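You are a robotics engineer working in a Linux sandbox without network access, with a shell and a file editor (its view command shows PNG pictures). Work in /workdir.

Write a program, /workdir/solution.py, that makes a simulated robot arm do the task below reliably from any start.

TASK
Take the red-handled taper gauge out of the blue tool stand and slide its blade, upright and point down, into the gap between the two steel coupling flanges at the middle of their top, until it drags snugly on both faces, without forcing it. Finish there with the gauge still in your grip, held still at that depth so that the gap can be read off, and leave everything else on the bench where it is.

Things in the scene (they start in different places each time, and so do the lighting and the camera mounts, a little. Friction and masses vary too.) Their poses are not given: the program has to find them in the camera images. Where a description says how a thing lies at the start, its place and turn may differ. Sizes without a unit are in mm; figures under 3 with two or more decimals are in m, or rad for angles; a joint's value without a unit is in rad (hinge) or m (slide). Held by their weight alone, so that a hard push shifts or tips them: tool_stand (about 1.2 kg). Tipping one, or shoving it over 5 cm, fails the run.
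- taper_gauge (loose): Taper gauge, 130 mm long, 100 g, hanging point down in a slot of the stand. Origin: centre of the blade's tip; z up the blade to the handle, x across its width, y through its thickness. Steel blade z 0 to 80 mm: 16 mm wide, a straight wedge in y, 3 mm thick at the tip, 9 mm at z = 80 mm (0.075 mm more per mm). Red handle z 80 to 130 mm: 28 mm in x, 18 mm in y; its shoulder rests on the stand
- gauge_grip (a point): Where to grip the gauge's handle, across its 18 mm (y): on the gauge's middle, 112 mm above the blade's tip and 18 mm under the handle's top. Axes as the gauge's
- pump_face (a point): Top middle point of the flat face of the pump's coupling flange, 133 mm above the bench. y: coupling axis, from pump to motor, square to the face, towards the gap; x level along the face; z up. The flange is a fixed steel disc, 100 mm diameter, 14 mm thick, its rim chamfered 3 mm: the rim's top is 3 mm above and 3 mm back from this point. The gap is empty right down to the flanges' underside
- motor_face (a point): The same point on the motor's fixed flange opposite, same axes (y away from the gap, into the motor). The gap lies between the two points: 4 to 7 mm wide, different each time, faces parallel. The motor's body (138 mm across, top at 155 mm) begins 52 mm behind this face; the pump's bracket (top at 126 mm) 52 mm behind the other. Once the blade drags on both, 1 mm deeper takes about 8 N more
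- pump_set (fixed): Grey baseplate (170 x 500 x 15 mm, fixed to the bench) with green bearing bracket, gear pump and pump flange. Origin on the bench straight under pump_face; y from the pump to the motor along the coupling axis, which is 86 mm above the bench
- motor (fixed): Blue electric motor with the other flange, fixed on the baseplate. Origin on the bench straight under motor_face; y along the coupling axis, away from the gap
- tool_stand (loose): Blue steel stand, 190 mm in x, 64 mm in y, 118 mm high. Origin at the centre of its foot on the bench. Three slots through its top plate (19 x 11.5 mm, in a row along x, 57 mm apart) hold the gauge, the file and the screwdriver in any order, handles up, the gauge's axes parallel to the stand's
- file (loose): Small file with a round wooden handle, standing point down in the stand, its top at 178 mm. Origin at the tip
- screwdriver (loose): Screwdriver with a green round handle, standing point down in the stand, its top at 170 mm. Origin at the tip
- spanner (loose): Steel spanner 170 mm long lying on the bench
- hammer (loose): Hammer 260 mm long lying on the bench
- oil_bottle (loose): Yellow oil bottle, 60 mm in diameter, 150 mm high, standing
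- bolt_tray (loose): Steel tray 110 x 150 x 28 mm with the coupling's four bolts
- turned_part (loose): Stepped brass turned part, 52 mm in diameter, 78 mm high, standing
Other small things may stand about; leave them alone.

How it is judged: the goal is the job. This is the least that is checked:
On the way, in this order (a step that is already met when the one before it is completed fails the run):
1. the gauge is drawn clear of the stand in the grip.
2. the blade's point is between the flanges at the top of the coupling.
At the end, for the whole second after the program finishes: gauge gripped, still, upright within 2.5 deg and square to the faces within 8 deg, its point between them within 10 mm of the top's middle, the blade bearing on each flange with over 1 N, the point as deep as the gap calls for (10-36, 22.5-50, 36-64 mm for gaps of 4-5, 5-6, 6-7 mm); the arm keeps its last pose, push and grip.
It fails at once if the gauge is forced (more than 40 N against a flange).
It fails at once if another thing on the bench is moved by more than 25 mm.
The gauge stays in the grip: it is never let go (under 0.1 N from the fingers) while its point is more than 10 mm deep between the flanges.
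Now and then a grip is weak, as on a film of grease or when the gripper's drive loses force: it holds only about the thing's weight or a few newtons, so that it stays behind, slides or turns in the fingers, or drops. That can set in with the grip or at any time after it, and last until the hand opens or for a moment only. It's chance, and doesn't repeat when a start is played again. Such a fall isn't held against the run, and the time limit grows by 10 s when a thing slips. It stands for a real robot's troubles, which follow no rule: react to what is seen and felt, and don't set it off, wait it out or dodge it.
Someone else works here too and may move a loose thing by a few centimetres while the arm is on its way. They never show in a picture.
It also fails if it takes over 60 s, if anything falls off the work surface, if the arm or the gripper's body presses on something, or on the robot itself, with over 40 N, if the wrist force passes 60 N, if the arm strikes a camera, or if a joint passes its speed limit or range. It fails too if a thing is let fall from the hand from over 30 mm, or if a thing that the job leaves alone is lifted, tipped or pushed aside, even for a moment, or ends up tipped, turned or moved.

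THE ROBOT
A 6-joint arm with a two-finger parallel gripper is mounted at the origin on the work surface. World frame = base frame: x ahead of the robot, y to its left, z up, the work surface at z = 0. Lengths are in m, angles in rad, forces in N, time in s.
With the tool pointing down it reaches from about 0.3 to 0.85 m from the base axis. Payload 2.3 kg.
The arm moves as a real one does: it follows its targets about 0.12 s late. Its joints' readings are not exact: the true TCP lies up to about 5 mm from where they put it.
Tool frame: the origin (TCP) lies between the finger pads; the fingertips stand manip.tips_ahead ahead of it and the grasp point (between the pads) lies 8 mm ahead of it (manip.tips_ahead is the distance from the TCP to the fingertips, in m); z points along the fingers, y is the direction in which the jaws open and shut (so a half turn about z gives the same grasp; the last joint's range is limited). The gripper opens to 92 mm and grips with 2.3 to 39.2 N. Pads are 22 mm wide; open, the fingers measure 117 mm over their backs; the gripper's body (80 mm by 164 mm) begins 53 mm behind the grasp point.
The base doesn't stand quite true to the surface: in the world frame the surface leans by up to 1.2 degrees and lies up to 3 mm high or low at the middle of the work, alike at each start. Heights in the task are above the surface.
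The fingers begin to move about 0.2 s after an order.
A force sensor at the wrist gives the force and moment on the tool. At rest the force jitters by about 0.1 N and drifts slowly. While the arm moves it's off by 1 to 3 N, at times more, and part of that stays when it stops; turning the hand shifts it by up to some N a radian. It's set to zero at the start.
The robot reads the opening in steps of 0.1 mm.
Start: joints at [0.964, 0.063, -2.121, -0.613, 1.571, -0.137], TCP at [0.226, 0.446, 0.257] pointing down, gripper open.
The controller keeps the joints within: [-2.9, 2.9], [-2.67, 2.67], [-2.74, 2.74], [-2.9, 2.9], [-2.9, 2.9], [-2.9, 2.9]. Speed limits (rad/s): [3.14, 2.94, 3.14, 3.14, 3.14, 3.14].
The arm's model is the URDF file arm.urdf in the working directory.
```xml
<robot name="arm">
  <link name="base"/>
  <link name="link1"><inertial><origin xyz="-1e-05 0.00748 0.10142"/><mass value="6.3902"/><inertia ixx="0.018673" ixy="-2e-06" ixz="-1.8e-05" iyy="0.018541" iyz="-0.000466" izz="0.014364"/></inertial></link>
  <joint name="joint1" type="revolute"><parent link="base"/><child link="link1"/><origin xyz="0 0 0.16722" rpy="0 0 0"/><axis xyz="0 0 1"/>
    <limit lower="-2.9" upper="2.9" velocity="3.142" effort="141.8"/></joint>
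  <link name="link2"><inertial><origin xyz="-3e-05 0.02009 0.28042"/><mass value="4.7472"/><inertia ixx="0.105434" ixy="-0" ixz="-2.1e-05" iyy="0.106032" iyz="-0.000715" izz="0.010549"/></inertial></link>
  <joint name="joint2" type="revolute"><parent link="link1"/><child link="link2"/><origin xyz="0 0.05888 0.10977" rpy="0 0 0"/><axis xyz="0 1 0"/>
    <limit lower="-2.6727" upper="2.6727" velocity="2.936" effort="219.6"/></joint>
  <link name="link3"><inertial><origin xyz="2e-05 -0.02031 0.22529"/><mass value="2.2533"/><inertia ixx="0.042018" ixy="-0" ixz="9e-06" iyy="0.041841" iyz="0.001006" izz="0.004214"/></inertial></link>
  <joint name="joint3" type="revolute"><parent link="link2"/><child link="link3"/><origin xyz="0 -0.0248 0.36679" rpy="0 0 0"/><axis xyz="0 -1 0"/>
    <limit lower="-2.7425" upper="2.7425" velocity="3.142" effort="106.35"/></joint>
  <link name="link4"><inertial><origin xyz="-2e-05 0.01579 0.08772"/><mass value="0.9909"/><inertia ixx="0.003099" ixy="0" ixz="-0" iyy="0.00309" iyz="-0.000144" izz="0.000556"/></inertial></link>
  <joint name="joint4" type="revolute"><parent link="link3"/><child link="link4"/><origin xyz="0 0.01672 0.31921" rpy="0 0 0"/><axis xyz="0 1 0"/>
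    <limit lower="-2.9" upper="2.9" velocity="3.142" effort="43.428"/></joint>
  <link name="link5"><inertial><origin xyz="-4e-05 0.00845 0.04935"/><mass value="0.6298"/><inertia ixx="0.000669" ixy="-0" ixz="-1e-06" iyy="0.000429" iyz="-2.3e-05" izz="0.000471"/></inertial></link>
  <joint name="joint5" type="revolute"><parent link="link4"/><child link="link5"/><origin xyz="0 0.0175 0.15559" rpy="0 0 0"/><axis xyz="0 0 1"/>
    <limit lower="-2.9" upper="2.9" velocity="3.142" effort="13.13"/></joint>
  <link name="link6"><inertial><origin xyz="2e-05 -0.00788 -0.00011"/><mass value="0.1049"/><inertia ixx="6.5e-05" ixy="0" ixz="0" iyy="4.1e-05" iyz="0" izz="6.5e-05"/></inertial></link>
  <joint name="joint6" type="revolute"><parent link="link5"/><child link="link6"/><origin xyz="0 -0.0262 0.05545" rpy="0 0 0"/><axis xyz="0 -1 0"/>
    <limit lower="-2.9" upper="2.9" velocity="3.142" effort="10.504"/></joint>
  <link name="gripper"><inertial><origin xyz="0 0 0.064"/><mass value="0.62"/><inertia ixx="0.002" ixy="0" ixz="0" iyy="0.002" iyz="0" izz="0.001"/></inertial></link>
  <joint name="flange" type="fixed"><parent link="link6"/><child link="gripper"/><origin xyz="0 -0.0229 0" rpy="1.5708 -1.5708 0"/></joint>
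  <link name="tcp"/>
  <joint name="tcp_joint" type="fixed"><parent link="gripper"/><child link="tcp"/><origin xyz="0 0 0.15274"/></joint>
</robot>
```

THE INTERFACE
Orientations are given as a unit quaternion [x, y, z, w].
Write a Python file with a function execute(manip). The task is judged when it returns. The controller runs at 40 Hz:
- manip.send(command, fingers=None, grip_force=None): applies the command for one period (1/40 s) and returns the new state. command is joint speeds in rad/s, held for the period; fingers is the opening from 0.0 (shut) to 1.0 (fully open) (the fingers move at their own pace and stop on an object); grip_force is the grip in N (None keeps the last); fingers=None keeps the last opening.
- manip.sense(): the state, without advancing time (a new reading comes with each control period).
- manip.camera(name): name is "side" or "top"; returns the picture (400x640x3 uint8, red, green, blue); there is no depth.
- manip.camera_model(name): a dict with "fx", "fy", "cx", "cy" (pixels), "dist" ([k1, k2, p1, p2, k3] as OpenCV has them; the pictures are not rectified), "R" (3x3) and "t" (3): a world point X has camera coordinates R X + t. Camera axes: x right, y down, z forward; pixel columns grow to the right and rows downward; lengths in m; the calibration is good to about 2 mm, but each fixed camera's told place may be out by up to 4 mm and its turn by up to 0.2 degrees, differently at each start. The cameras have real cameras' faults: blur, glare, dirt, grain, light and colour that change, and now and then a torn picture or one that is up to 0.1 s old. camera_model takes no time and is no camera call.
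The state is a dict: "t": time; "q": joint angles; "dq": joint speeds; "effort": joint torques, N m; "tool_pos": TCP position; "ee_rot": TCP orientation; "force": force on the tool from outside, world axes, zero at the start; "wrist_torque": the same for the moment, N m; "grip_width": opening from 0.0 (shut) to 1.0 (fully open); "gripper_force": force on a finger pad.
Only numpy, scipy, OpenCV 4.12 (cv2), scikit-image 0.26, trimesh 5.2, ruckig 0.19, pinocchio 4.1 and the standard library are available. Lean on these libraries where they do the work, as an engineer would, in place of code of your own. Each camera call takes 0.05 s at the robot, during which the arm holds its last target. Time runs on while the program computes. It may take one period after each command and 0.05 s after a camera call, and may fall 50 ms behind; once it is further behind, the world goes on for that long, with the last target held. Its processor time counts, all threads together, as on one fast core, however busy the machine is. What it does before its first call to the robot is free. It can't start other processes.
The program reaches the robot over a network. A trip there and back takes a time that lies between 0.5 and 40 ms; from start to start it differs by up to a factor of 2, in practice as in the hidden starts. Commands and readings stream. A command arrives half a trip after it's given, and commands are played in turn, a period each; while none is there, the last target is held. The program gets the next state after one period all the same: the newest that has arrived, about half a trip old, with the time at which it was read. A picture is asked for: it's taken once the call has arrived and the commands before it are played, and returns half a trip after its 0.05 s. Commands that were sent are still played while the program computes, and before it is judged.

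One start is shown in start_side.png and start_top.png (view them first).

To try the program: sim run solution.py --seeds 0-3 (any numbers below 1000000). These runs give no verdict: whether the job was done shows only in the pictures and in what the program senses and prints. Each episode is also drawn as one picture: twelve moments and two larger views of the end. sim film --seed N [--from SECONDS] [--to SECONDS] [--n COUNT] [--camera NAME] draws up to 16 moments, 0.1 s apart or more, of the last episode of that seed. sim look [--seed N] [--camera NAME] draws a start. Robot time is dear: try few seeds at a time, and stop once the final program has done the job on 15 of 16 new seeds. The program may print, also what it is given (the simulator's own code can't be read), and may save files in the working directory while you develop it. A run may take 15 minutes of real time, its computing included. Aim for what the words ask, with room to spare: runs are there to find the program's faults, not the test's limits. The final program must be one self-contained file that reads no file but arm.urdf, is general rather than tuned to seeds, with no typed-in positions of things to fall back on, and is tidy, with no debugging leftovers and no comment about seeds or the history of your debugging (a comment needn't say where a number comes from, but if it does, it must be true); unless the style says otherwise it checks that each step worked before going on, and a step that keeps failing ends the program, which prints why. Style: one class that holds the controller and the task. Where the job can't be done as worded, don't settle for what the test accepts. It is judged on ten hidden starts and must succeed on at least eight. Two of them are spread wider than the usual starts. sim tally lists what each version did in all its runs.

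View /workdir/start_side.png

View /workdir/start_top.png

```bash
cd /workdir; ls -la; cat arm.urdf | head -50; sim --help; nproc; which python python3; python3 -V
```

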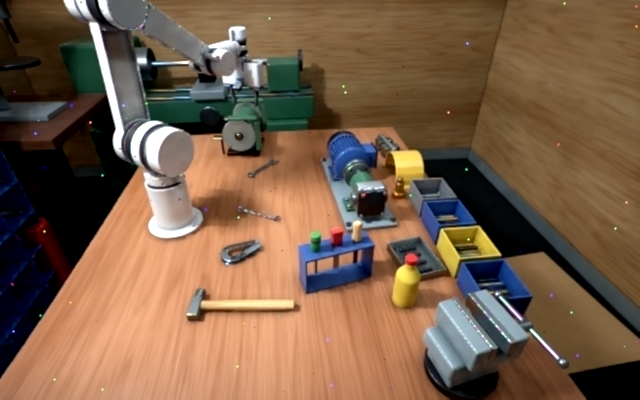

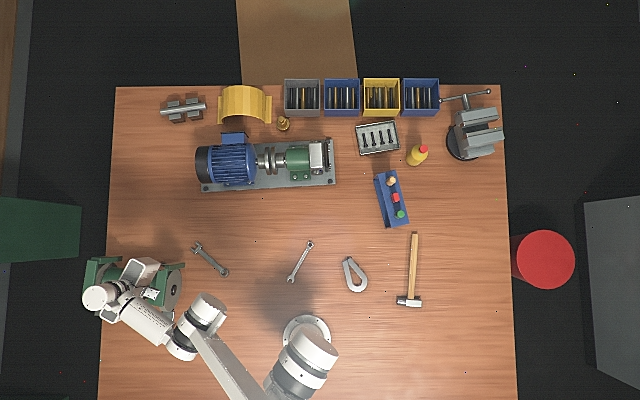

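```text
total 724
drwxr-xr-x  3 agent agent   4096 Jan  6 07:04 .
drwxr-xr-x 23 root  root    4096 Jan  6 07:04 ..
-rw-r--r--  1 agent agent   3055 Jan  1  1970 arm.urdf
drwxr-xr-x  2 agent agent   4096 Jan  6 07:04 pics
-rw-r--r--  1 agent agent 325582 Jan  1  1970 start_side.png
-rw-r--r--  1 agent agent 396734 Jan  1  1970 start_top.png
<robot name="arm">
  <link name="base"/>
  <link name="link1"><inertial><origin xyz="-1e-05 0.00748 0.10142"/><mass value="6.3902"/><inertia ixx="0.018673" ixy="-2e-06" ixz="-1.8e-05" iyy="0.018541" iyz="-0.000466" izz="0.014364"/></inertial></link>
  <joint name="joint1" type="revolute"><parent link="base"/><child link="link1"/><origin xyz="0 0 0.16722" rpy="0 0 0"/><axis xyz="0 0 1"/>
    <limit lower="-2.9" upper="2.9" velocity="3.142" effort="141.8"/></joint>
  <link name="link2"><inertial><origin xyz="-3e-05 0.02009 0.28042"/><mass value="4.7472"/><inertia ixx="0.105434" ixy="-0" ixz="-2.1e-05" iyy="0.106032" iyz="-0.000715" izz="0.010549"/></inertial></link>
  <joint name="joint2" type="revolute"><parent link="link1"/><child link="link2"/><origin xyz="0 0.05888 0.10977" rpy="0 0 0"/><axis xyz="0 1 0"/>
    <limit lower="-2.6727" upper="2.6727" velocity="2.936" effort="219.6"/></joint>
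  <link name="link3"><inertial><origin xyz="2e-05 -0.02031 0.22529"/><mass value="2.2533"/><inertia ixx="0.042018" ixy="-0" ixz="9e-06" iyy="0.041841" iyz="0.001006" izz="0.004214"/></inertial></link>
  <joint name="joint3" type="revolute"><parent link="link2"/><child link="link3"/><origin xyz="0 -0.0248 0.36679" rpy="0 0 0"/><axis xyz="0 -1 0"/>
    <limit lower="-2.7425" upper="2.7425" velocity="3.142" effort="106.35"/></joint>
  <link name="link4"><inertial><origin xyz="-2e-05 0.01579 0.08772"/><mass value="0.9909"/><inertia ixx="0.003099" ixy="0" ixz="-0" iyy="0.00309" iyz="-0.000144" izz="0.000556"/></inertial></link>
  <joint name="joint4" type="revolute"><parent link="link3"/><child link="link4"/><origin xyz="0 0.01672 0.31921" rpy="0 0 0"/><axis xyz="0 1 0"/>
    <limit lower="-2.9" upper="2.9" velocity="3.142" effort="43.428"/></joint>
  <link name="link5"><inertial><origin xyz="-4e-05 0.00845 0.04935"/><mass value="0.6298"/><inertia ixx="0.000669" ixy="-0" ixz="-1e-06" iyy="0.000429" iyz="-2.3e-05" izz="0.000471"/></inertial></link>
  <joint name="joint5" type="revolute"><parent link="link4"/><child link="link5"/><origin xyz="0 0.0175 0.15559" rpy="0 0 0"/><axis xyz="0 0 1"/>
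    <limit lower="-2.9" upper="2.9" velocity="3.142" effort="13.13"/></joint>
  <link name="link6"><inertial><origin xyz="2e-05 -0.00788 -0.00011"/><mass value="0.1049"/><inertia ixx="6.5e-05" ixy="0" ixz="0" iyy="4.1e-05" iyz="0" izz="6.5e-05"/></inertial></link>
  <joint name="joint6" type="revolute"><parent link="link5"/><child link="link6"/><origin xyz="0 -0.0262 0.05545" rpy="0 0 0"/><axis xyz="0 -1 0"/>
    <limit lower="-2.9" upper="2.9" velocity="3.142" effort="10.504"/></joint>
  <link name="gripper"><inertial><origin xyz="0 0 0.064"/><mass value="0.62"/><inertia ixx="0.002" ixy="0" ixz="0" iyy="0.002" iyz="0" izz="0.001"/></inertial></link>
  <joint name="flange" type="fixed"><parent link="link6"/><child link="gripper"/><origin xyz="0 -0.0229 0" rpy="1.5708 -1.5708 0"/></joint>
  <link name="tcp"/>
  <joint name="tcp_joint" type="fixed"><parent link="gripper"/><child link="tcp"/><origin xyz="0 0 0.15274"/></joint>
</robot>usage: sim [-h] {run,look,film,tally} ...

positional arguments:
  {run,look,film,tally}

options:
  -h, --help            show this help message and exit
4
/bin/python
/bin/python3
Python 3.13.15
```

```bash
cd /workdir; sim run --help; sim look --help; sim film --help; sim tally --help; ls pics; python -c "import matplotlib; print(matplotlib.__version__)"; pip list 2>/dev/null
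```

```bash
cd /workdir; python -c "
import cv2
a=cv2.imread('start_top.png');b=cv2.imread('start_side.png')
cv2.imwrite('/tmp/a.png',cv2.resize(a[110:240,180:440],None,fx=6,fy=6,interpolation=cv2.INTER_CUBIC))
cv2.imwrite('/tmp/b.png',cv2.resize(b[120:310,270:450],None,fx=6,fy=6,interpolation=cv2.INTER_CUBIC))
"
```

View /tmp/a.png

View /tmp/b.png

```text
usage: sim run [-h] [--seeds SEEDS] [--film] program

positional arguments:
  program

options:
  -h, --help     show this help message and exit
  --seeds SEEDS
  --film
usage: sim look [-h] [--seed SEED] [--camera CAMERA]

options:
  -h, --help       show this help message and exit
  --seed SEED
  --camera CAMERA
usage: sim film [-h] [--seed SEED] [--from START] [--to STOP] [--n N]
                [--camera CAMERA]

options:
  -h, --help       show this help message and exit
  --seed SEED
  --from START
  --to STOP
  --n N
  --camera CAMERA
usage: sim tally [-h] [program]

positional arguments:
  program

options:
  -h, --help  show this help message and exit
Traceback (most recent call last):
  File "<string>", line 1, in <module>
    import matplotlib; print(matplotlib.__version__)
    ^^^^^^^^^^^^^^^^^
ModuleNotFoundError: No module named 'matplotlib'
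```

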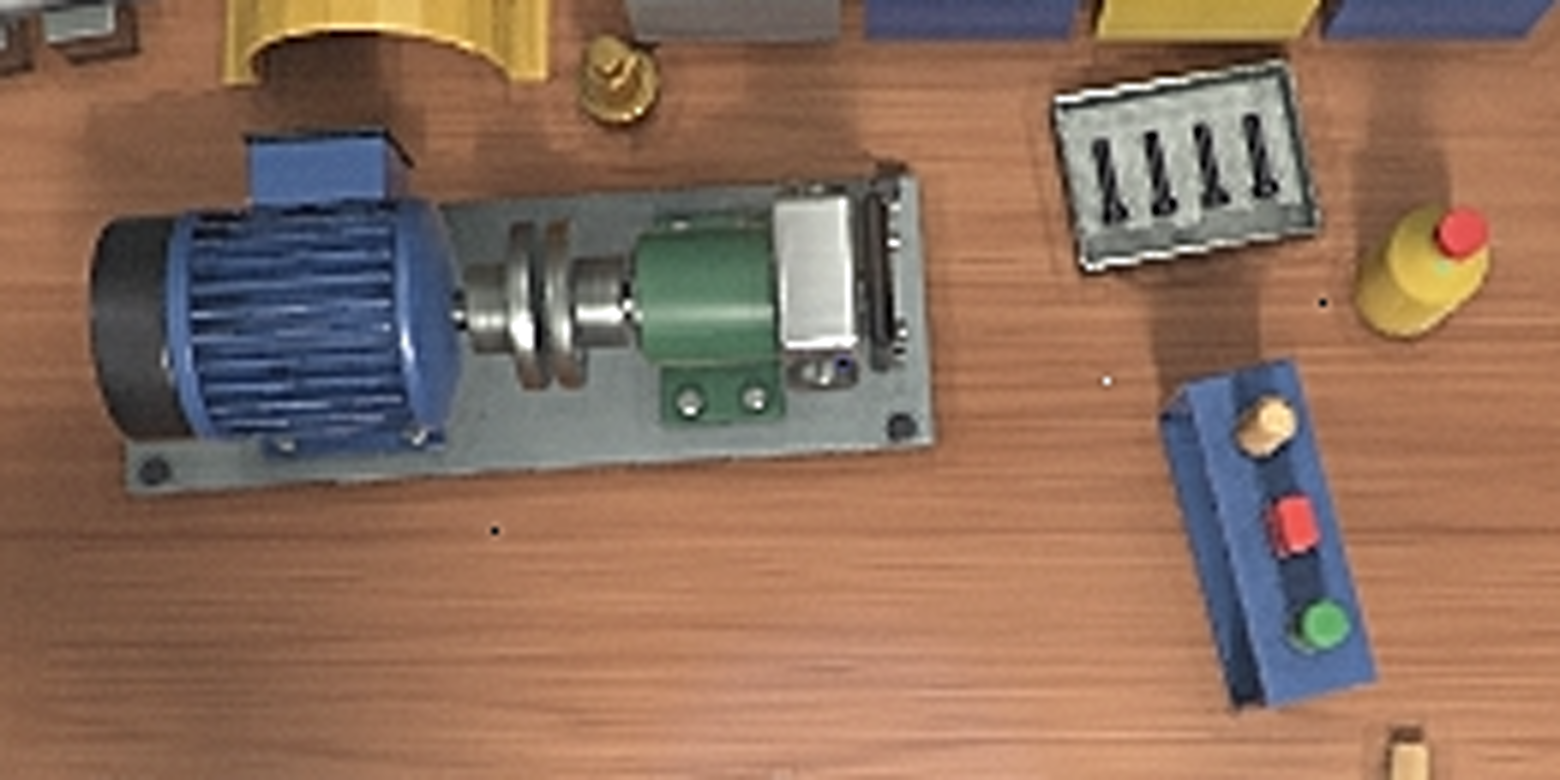

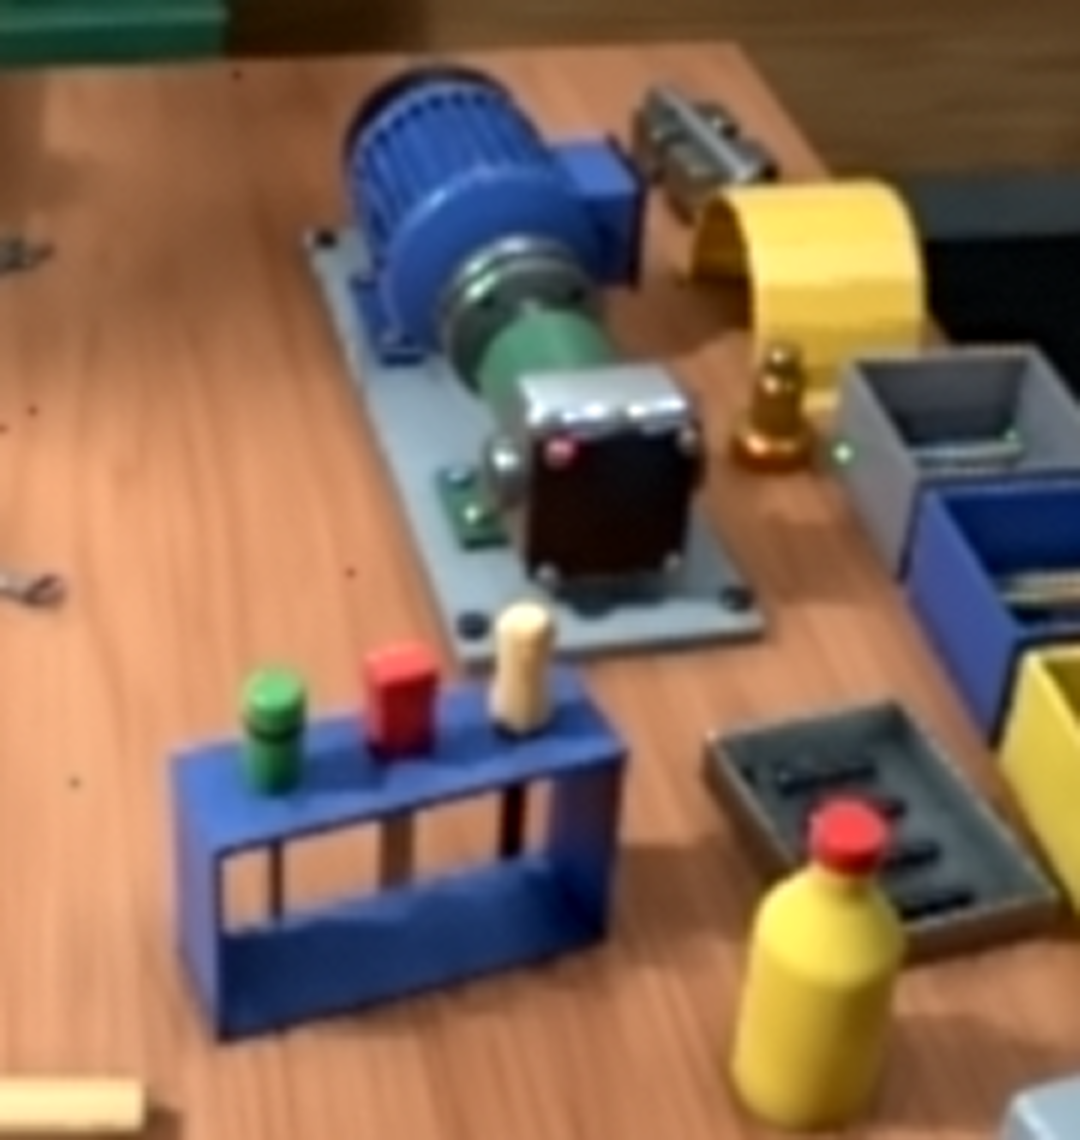

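```bash
cd /workdir; mkdir -p dev; cat > dev/cap.py <<'E'
import numpy as np, pickle, time, os
def execute(manip):
    d={'model':{c:manip.camera_model(c) for c in('top','side')},'img':{c:[] for c in('top','side')}}
    for i in range(5):
        for c in('top','side'): d['img'][c].append(manip.camera(c))
    d['s']=manip.sense()
    print(d['s'],manip.tips_ahead,d['model'], [a for a in dir(manip) if a[0]!='_'])
    n=len([f for f in os.listdir('/workdir/dev') if f.startswith('cap_')])
    pickle.dump(d,open('/workdir/dev/cap_%d_%d.pkl'%(n,int(time.time()*1000)%100000),'wb'))
E
time sim run dev/cap.py --seeds 0-1; ls dev pics; time sim look --seed 2; ls pics
```

```text
seed 0: ran (1.81 s)
  peaks (forces smoothed over 0.04 s; joint_speed as a share of its limit): {'wrist_N': 0.02, 'joint_speed': 0.0}
  printed:
    {'t': 0.5083, 'q': array([ 0.96391818,  0.06345109, -2.12156142, -0.61254774,  1.5707793 ,
           -0.13700299]), 'dq': array([ 0.00042683,  0.000716  , -0.00174721,  0.0008324 , -0.00043396,
           -0.00041855]), 'effort': array([ 9.11161818e-02, -1.81470875e+01,  1.38300720e+01, -3.67160449e+00,
            2.96054377e-02, -1.76719951e-02]), 'tool_pos': array([0.22610177, 0.44541695, 0.25688355]), 'ee_rot': array([ 8.52283389e-01,  5.23079658e-01, -7.60502928e-04,  3.42968055e-04]), 'force': array([-0.01883702,  0.01185661, -0.08292324]), 'wrist_torque': array([-0.00766422,  0.00237506, -0.00717919]), 'gripper_force': 0.0, 'grip_width': 0.9996732737965585} 0.019 {'top': {'fx': 360.09444444444443, 'fy': 359.6388888888889, 'cx': 323.3777777777778, 'cy': 199.73888888888888, 'dist': array([-0.0562 ,  0.06441,  0.0006 ,  0.00081, -0.02084]), 'R': array([[ 0.01245034, -0.99977142,  0.01738083],
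           [-0.99299537, -0.01440471, -0.11727192],
           [ 0.11749548, -0.01579901, -0.99294773]]), 't': array([-0.07212328,  0.48813457,  1.27464994])}, 'side': {'fx': 366.26666666666665, 'fy': 366.26666666666665, 'cx': 319.5, 'cy': 199.5, 'dist': array([-0.05,  0.06,  0.  ,  0.  ,  0.  ]), 'R': array([[ 0.988865  , -0.14870356, -0.00576666],
           [-0.08829911, -0.55510723, -0.82707873],
           [ 0.11978843,  0.81837841, -0.5620565 ]]), 't': array([-0.48641293,  0.09812295,  1.21488439])}} ['PlanningError', 'camera', 'camera_model', 'send', 'sense', 'tips_ahead']
seed 1: ran (1.81 s)
  peaks (forces smoothed over 0.04 s; joint_speed as a share of its limit): {'wrist_N': 0.02, 'joint_speed': 0.0}
  printed:
    {'t': 0.5083, 'q': array([ 0.96397262,  0.06340951, -2.12153086, -0.61251232,  1.57078817,
           -0.13694438]), 'dq': array([ 0.0005041 ,  0.00130933, -0.00146837,  0.00023102, -0.00022466,
            0.00048304]), 'effort': array([ 9.58662810e-02, -1.81316269e+01,  1.38070066e+01, -3.70630506e+00,
            9.77085936e-03, -4.49677184e-02]), 'tool_pos': array([0.22607917, 0.44543477, 0.25691107]), 'ee_rot': array([ 8.52284495e-01,  5.23077885e-01, -7.45461452e-04,  3.31572310e-04]), 'force': array([0.04516801, 0.11542122, 0.07394756]), 'wrist_torque': array([ 9.00751101e-04, -7.30183653e-05,  4.63931325e-03]), 'gripper_force': 0.0, 'grip_width': 0.9996732737965585} 0.019 {'top': {'fx': 360.09444444444443, 'fy': 359.6388888888889, 'cx': 323.3777777777778, 'cy': 199.73888888888888, 'dist': array([-0.0562 ,  0.06441,  0.0006 ,  0.00081, -0.02084]), 'R': array([[ 0.01408569, -0.99898163,  0.04286368],
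           [-0.9925429 , -0.01916012, -0.12038061],
           [ 0.12107929, -0.04084839, -0.991802  ]]), 't': array([-0.0860723 ,  0.49209341,  1.25465428])}, 'side': {'fx': 366.26666666666665, 'fy': 366.26666666666665, 'cx': 319.5, 'cy': 199.5, 'dist': array([-0.05,  0.06,  0.  ,  0.  ,  0.  ]), 'R': array([[ 0.99381431, -0.11104655, -0.00133457],
           [-0.06225442, -0.54711575, -0.83473872],
           [ 0.09196469,  0.82965837, -0.5506446 ]]), 't': array([-0.46998512,  0.09915284,  1.22531   ])}} ['PlanningError', 'camera', 'camera_model', 'send', 'sense', 'tips_ahead']
2 run
dev:
cap.py
cap_0_32729.pkl
cap_1_33113.pkl

pics:
picture: /workdir/pics/look_1.png
look_1.png

real	0m5.148s
user	0m0.022s
sys	0m0.004s

real	0m1.983s
user	0m0.025s
sys	0m0.000s
```

```bash
cd /workdir; sed -i '/print(d/d' dev/cap.py; sim run dev/cap.py --seeds 2-17 | tail -3; ls dev; cat > dev/common.py <<'E'
import pickle,glob,numpy as np,cv2
def load():
    fs=sorted(glob.glob('/workdir/dev/cap_*.pkl'),key=lambda f:(int(f.split('_')[1]),f))
    return [pickle.load(open(f,'rb')) for f in fs]
def save(p,im): cv2.imwrite(p,im[...,::-1] if im.ndim==3 else im)
def tile(ims,c):
    ims=list(ims)
    while len(ims)%c: ims.append(np.zeros_like(ims[0]))
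    return np.vstack([np.hstack(ims[i:i+c]) for i in range(0,len(ims),c)])
E
cd dev; python -c "
from common import *
D=load()
save('/tmp/a.png',tile([d['img']['top'][0][50:330,90:550] for d in D],4))
save('/tmp/b.png',tile([d['img']['side'][0][80:360,120:580] for d in D],4))
"
```

View /tmp/a.png

View /tmp/b.png

```text
seed 17: ran (1.81 s)
  peaks (forces smoothed over 0.04 s; joint_speed as a share of its limit): {'wrist_N': 0.02, 'joint_speed': 0.0}
16 run
cap.py
cap_0_32729.pkl
cap_10_63485.pkl
cap_11_64419.pkl
cap_12_65039.pkl
cap_13_65357.pkl
cap_14_69400.pkl
cap_15_70389.pkl
cap_16_70752.pkl
cap_17_71090.pkl
cap_1_33113.pkl
cap_2_52655.pkl
cap_3_53245.pkl
cap_4_53358.pkl
cap_5_53366.pkl
cap_6_58095.pkl
cap_7_58758.pkl
cap_8_59208.pkl
cap_9_59373.pkl
```

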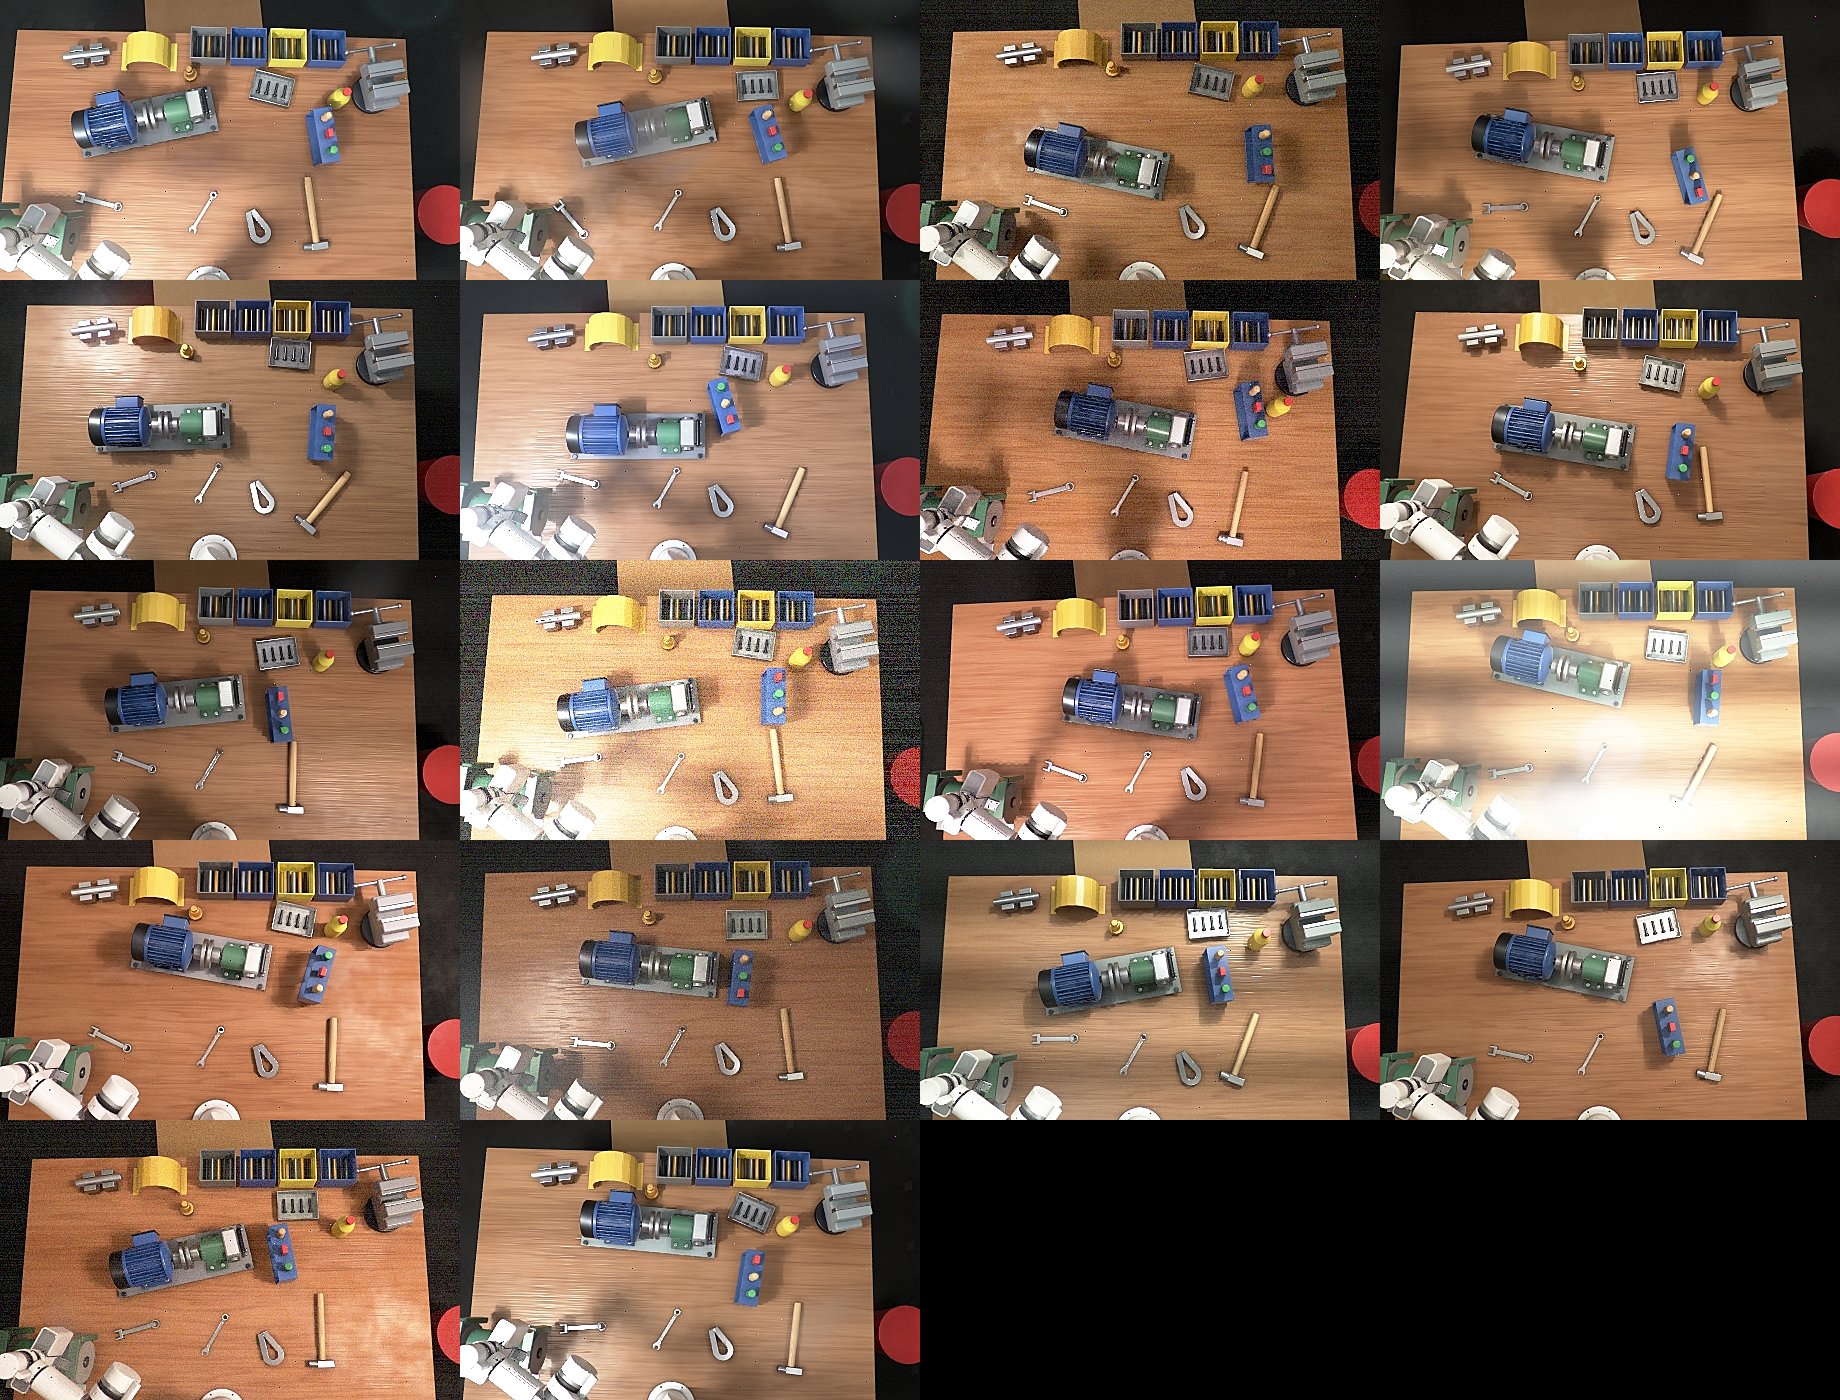

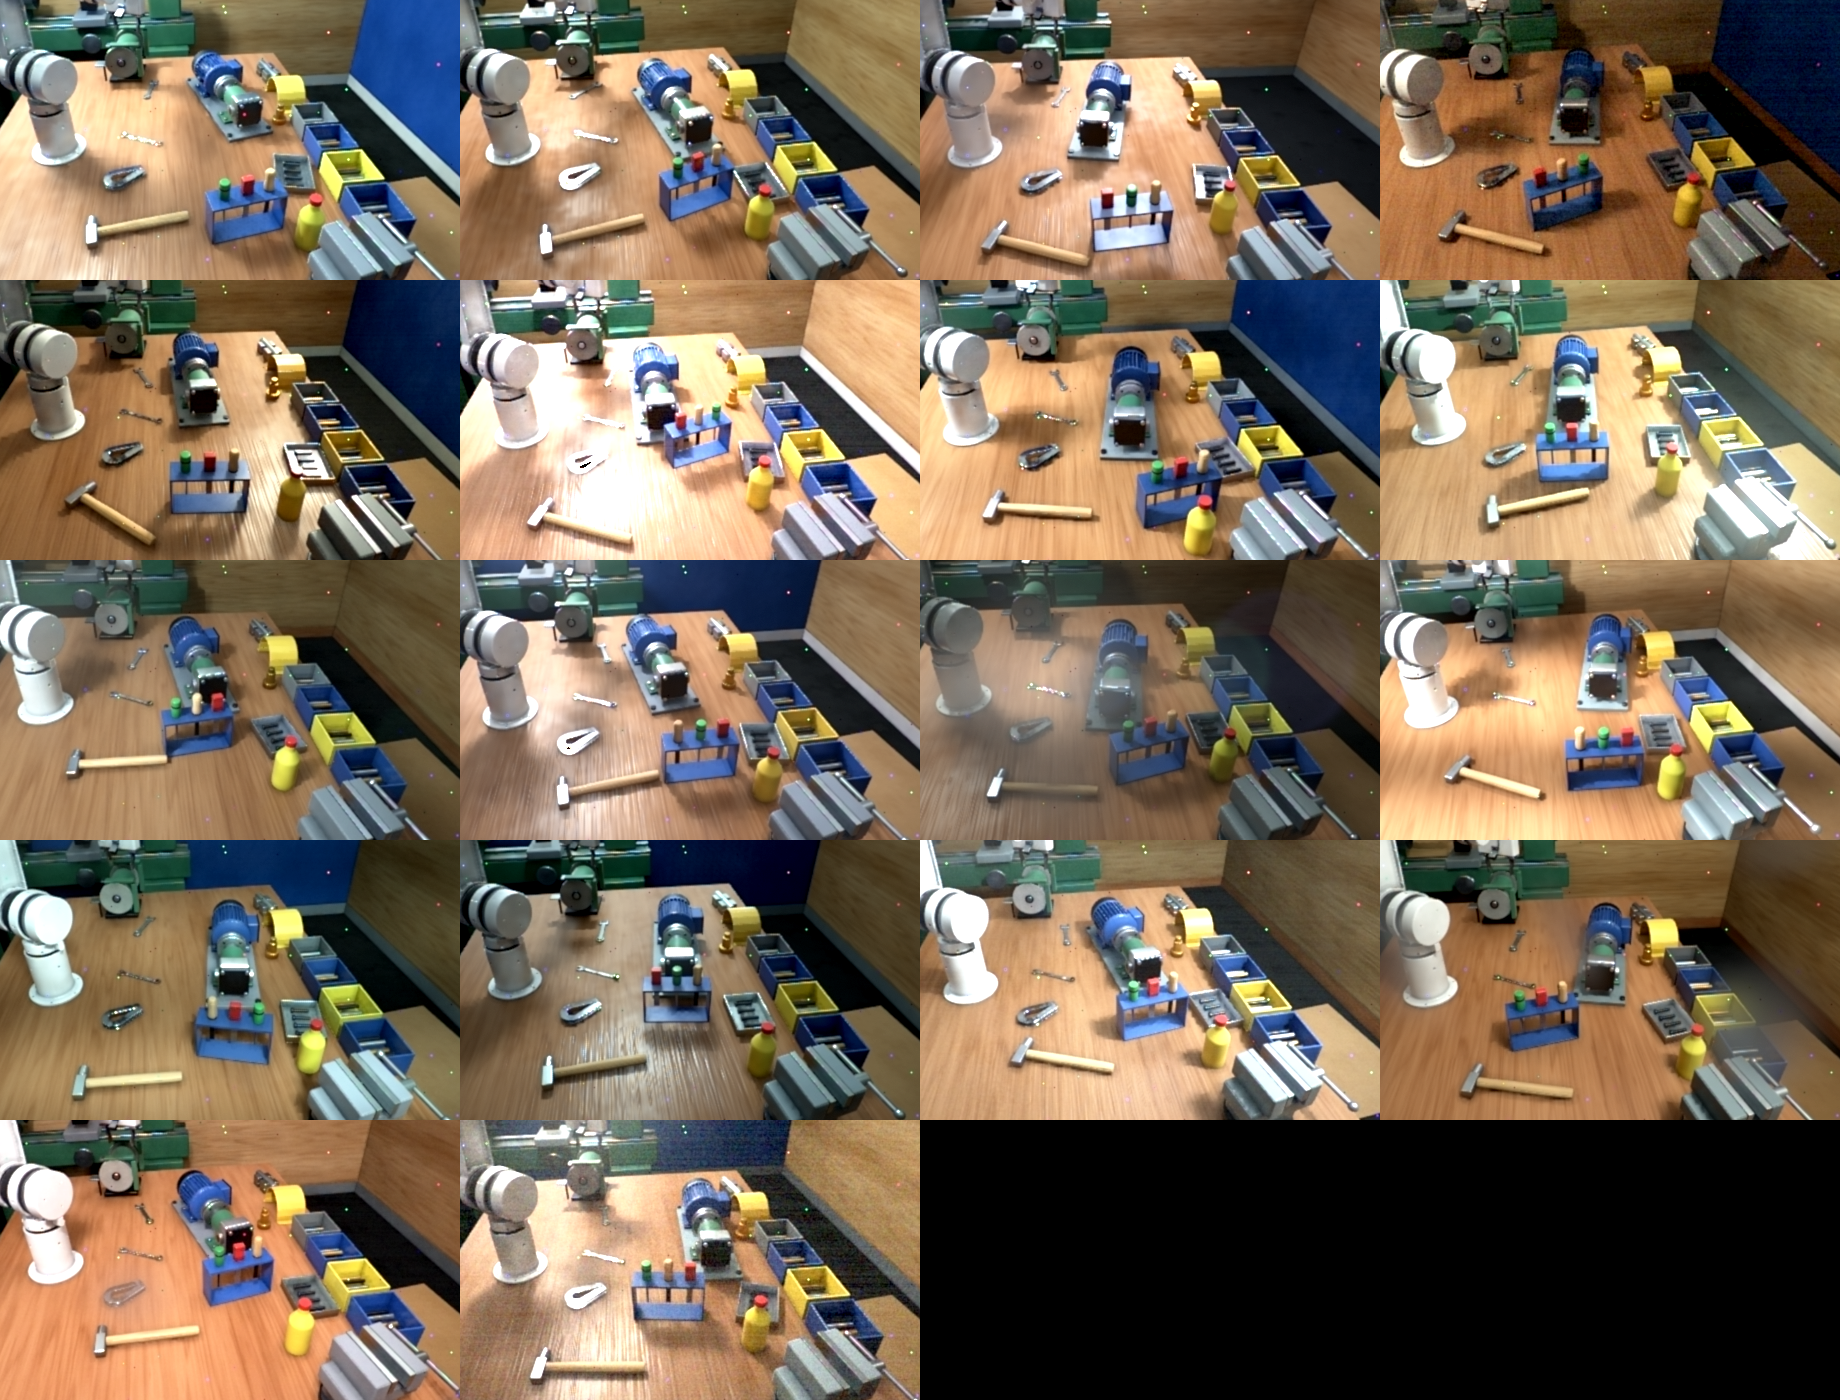

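```bash
cd /workdir/dev; cat >> common.py <<'E'
def proj(m,P):
    P=np.asarray(P,float); C=P@m['R'].T+m['t']; x=C[...,0]/C[...,2]; y=C[...,1]/C[...,2]
    k1,k2,p1,p2,k3=m['dist']; r=x*x+y*y; f=1+r*(k1+r*(k2+r*k3))
    return np.stack([m['fx']*(x*f+2*p1*x*y+p2*(r+2*x*x))+m['cx'], m['fy']*(y*f+p1*(r+2*y*y)+2*p2*x*y)+m['cy']],-1)
def med(d,c): return np.median(np.array(d['img'][c]),0).astype(np.uint8)
E
python -c "
from common import *
D=load()
for d in D:
  print([np.round(-d['model'][c]['R'].T@d['model'][c]['t'],3) for c in ('top','side')], [[int(np.abs(i.astype(int)-med(d,c)).mean()*10) for i in d['img'][c]] for c in ('top','side')])
T=[];S=[]
for d in D:
  im=med(d,'top').astype(np.float32); g=cv2.GaussianBlur(im[...,1]-np.maximum(im[...,0],im[...,2]),(0,0),5); g[240:]=0;g[:,:200]=0;g[:,420:]=0
  v,u=np.unravel_index(g.argmax(),g.shape)
  T.append(cv2.resize(med(d,'top')[v-42:v+42,u-110:u+50],None,fx=4,fy=4,interpolation=cv2.INTER_CUBIC))
save('/tmp/a.png',tile(T[:12],3))
"
```

View /tmp/a.png

```text
[array([ 0.338, -0.025,  1.307]), array([ 0.361, -1.015,  0.757])] [[12, 10, 10, 10, 10], [51, 42, 7, 98, 330]]
[array([ 0.336, -0.045,  1.324]), array([ 0.344, -1.012,  0.761])] [[8, 8, 8, 10, 10], [211, 8, 55, 211, 0]]
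[array([ 0.334, -0.053,  1.307]), array([ 0.345, -1.005,  0.764])] [[78, 79, 79, 79, 80], [3, 3, 3, 4, 60]]
[array([ 0.354, -0.054,  1.332]), array([ 0.337, -1.002,  0.755])] [[29, 28, 25, 27, 30], [24, 26, 320, 33, 32]]
[array([ 0.363, -0.056,  1.34 ]), array([ 0.362, -1.004,  0.753])] [[28, 27, 27, 27, 28], [6, 6, 6, 277, 6]]
[array([ 0.34 , -0.045,  1.339]), array([ 0.352, -1.014,  0.774])] [[7, 7, 8, 7, 9], [15, 117, 15, 144, 14]]
[array([ 0.333, -0.041,  1.305]), array([ 0.347, -0.991,  0.746])] [[95, 96, 94, 95, 96], [67, 82, 51, 43, 57]]
[array([ 0.323, -0.045,  1.316]), array([ 0.337, -1.019,  0.754])] [[9, 9, 14, 10, 9], [23, 17, 20, 27, 167]]
[array([ 0.337, -0.03 ,  1.34 ]), array([ 0.37 , -0.993,  0.754])] [[42, 37, 36, 38, 41], [160, 323, 4, 236, 4]]
[array([ 0.35 , -0.051,  1.324]), array([ 0.337, -0.992,  0.76 ])] [[159, 159, 158, 158, 159], [11, 48, 158, 9, 3]]
[array([ 0.333, -0.051,  1.328]), array([ 0.355, -0.991,  0.752])] [[30, 30, 30, 30, 30], [42, 141, 73, 192, 118]]
[array([ 0.349, -0.043,  1.341]), array([ 0.36 , -1.026,  0.764])] [[133, 121, 106, 123, 129], [188, 177, 153, 183, 210]]
[array([ 0.346, -0.032,  1.313]), array([ 0.363, -0.993,  0.774])] [[30, 30, 30, 31, 30], [84, 215, 66, 119, 346]]
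[array([ 0.361, -0.035,  1.335]), array([ 0.367, -1.011,  0.765])] [[78, 79, 78, 78, 78], [3, 198, 3, 3, 3]]
[array([ 0.366, -0.032,  1.316]), array([ 0.338, -1.021,  0.77 ])] [[91, 84, 77, 82, 94], [103, 60, 100, 1, 97]]
[array([ 0.365, -0.056,  1.334]), array([ 0.364, -1.01 ,  0.756])] [[21, 20, 21, 21, 20], [17, 19, 299, 18, 16]]
[array([ 0.325, -0.045,  1.305]), array([ 0.34 , -0.992,  0.74 ])] [[84, 84, 84, 85, 83], [41, 6, 22, 6, 6]]
[array([ 0.342, -0.017,  1.335]), array([ 0.365, -1.008,  0.741])] [[26, 23, 22, 23, 25], [82, 20, 99, 97, 81]]
```

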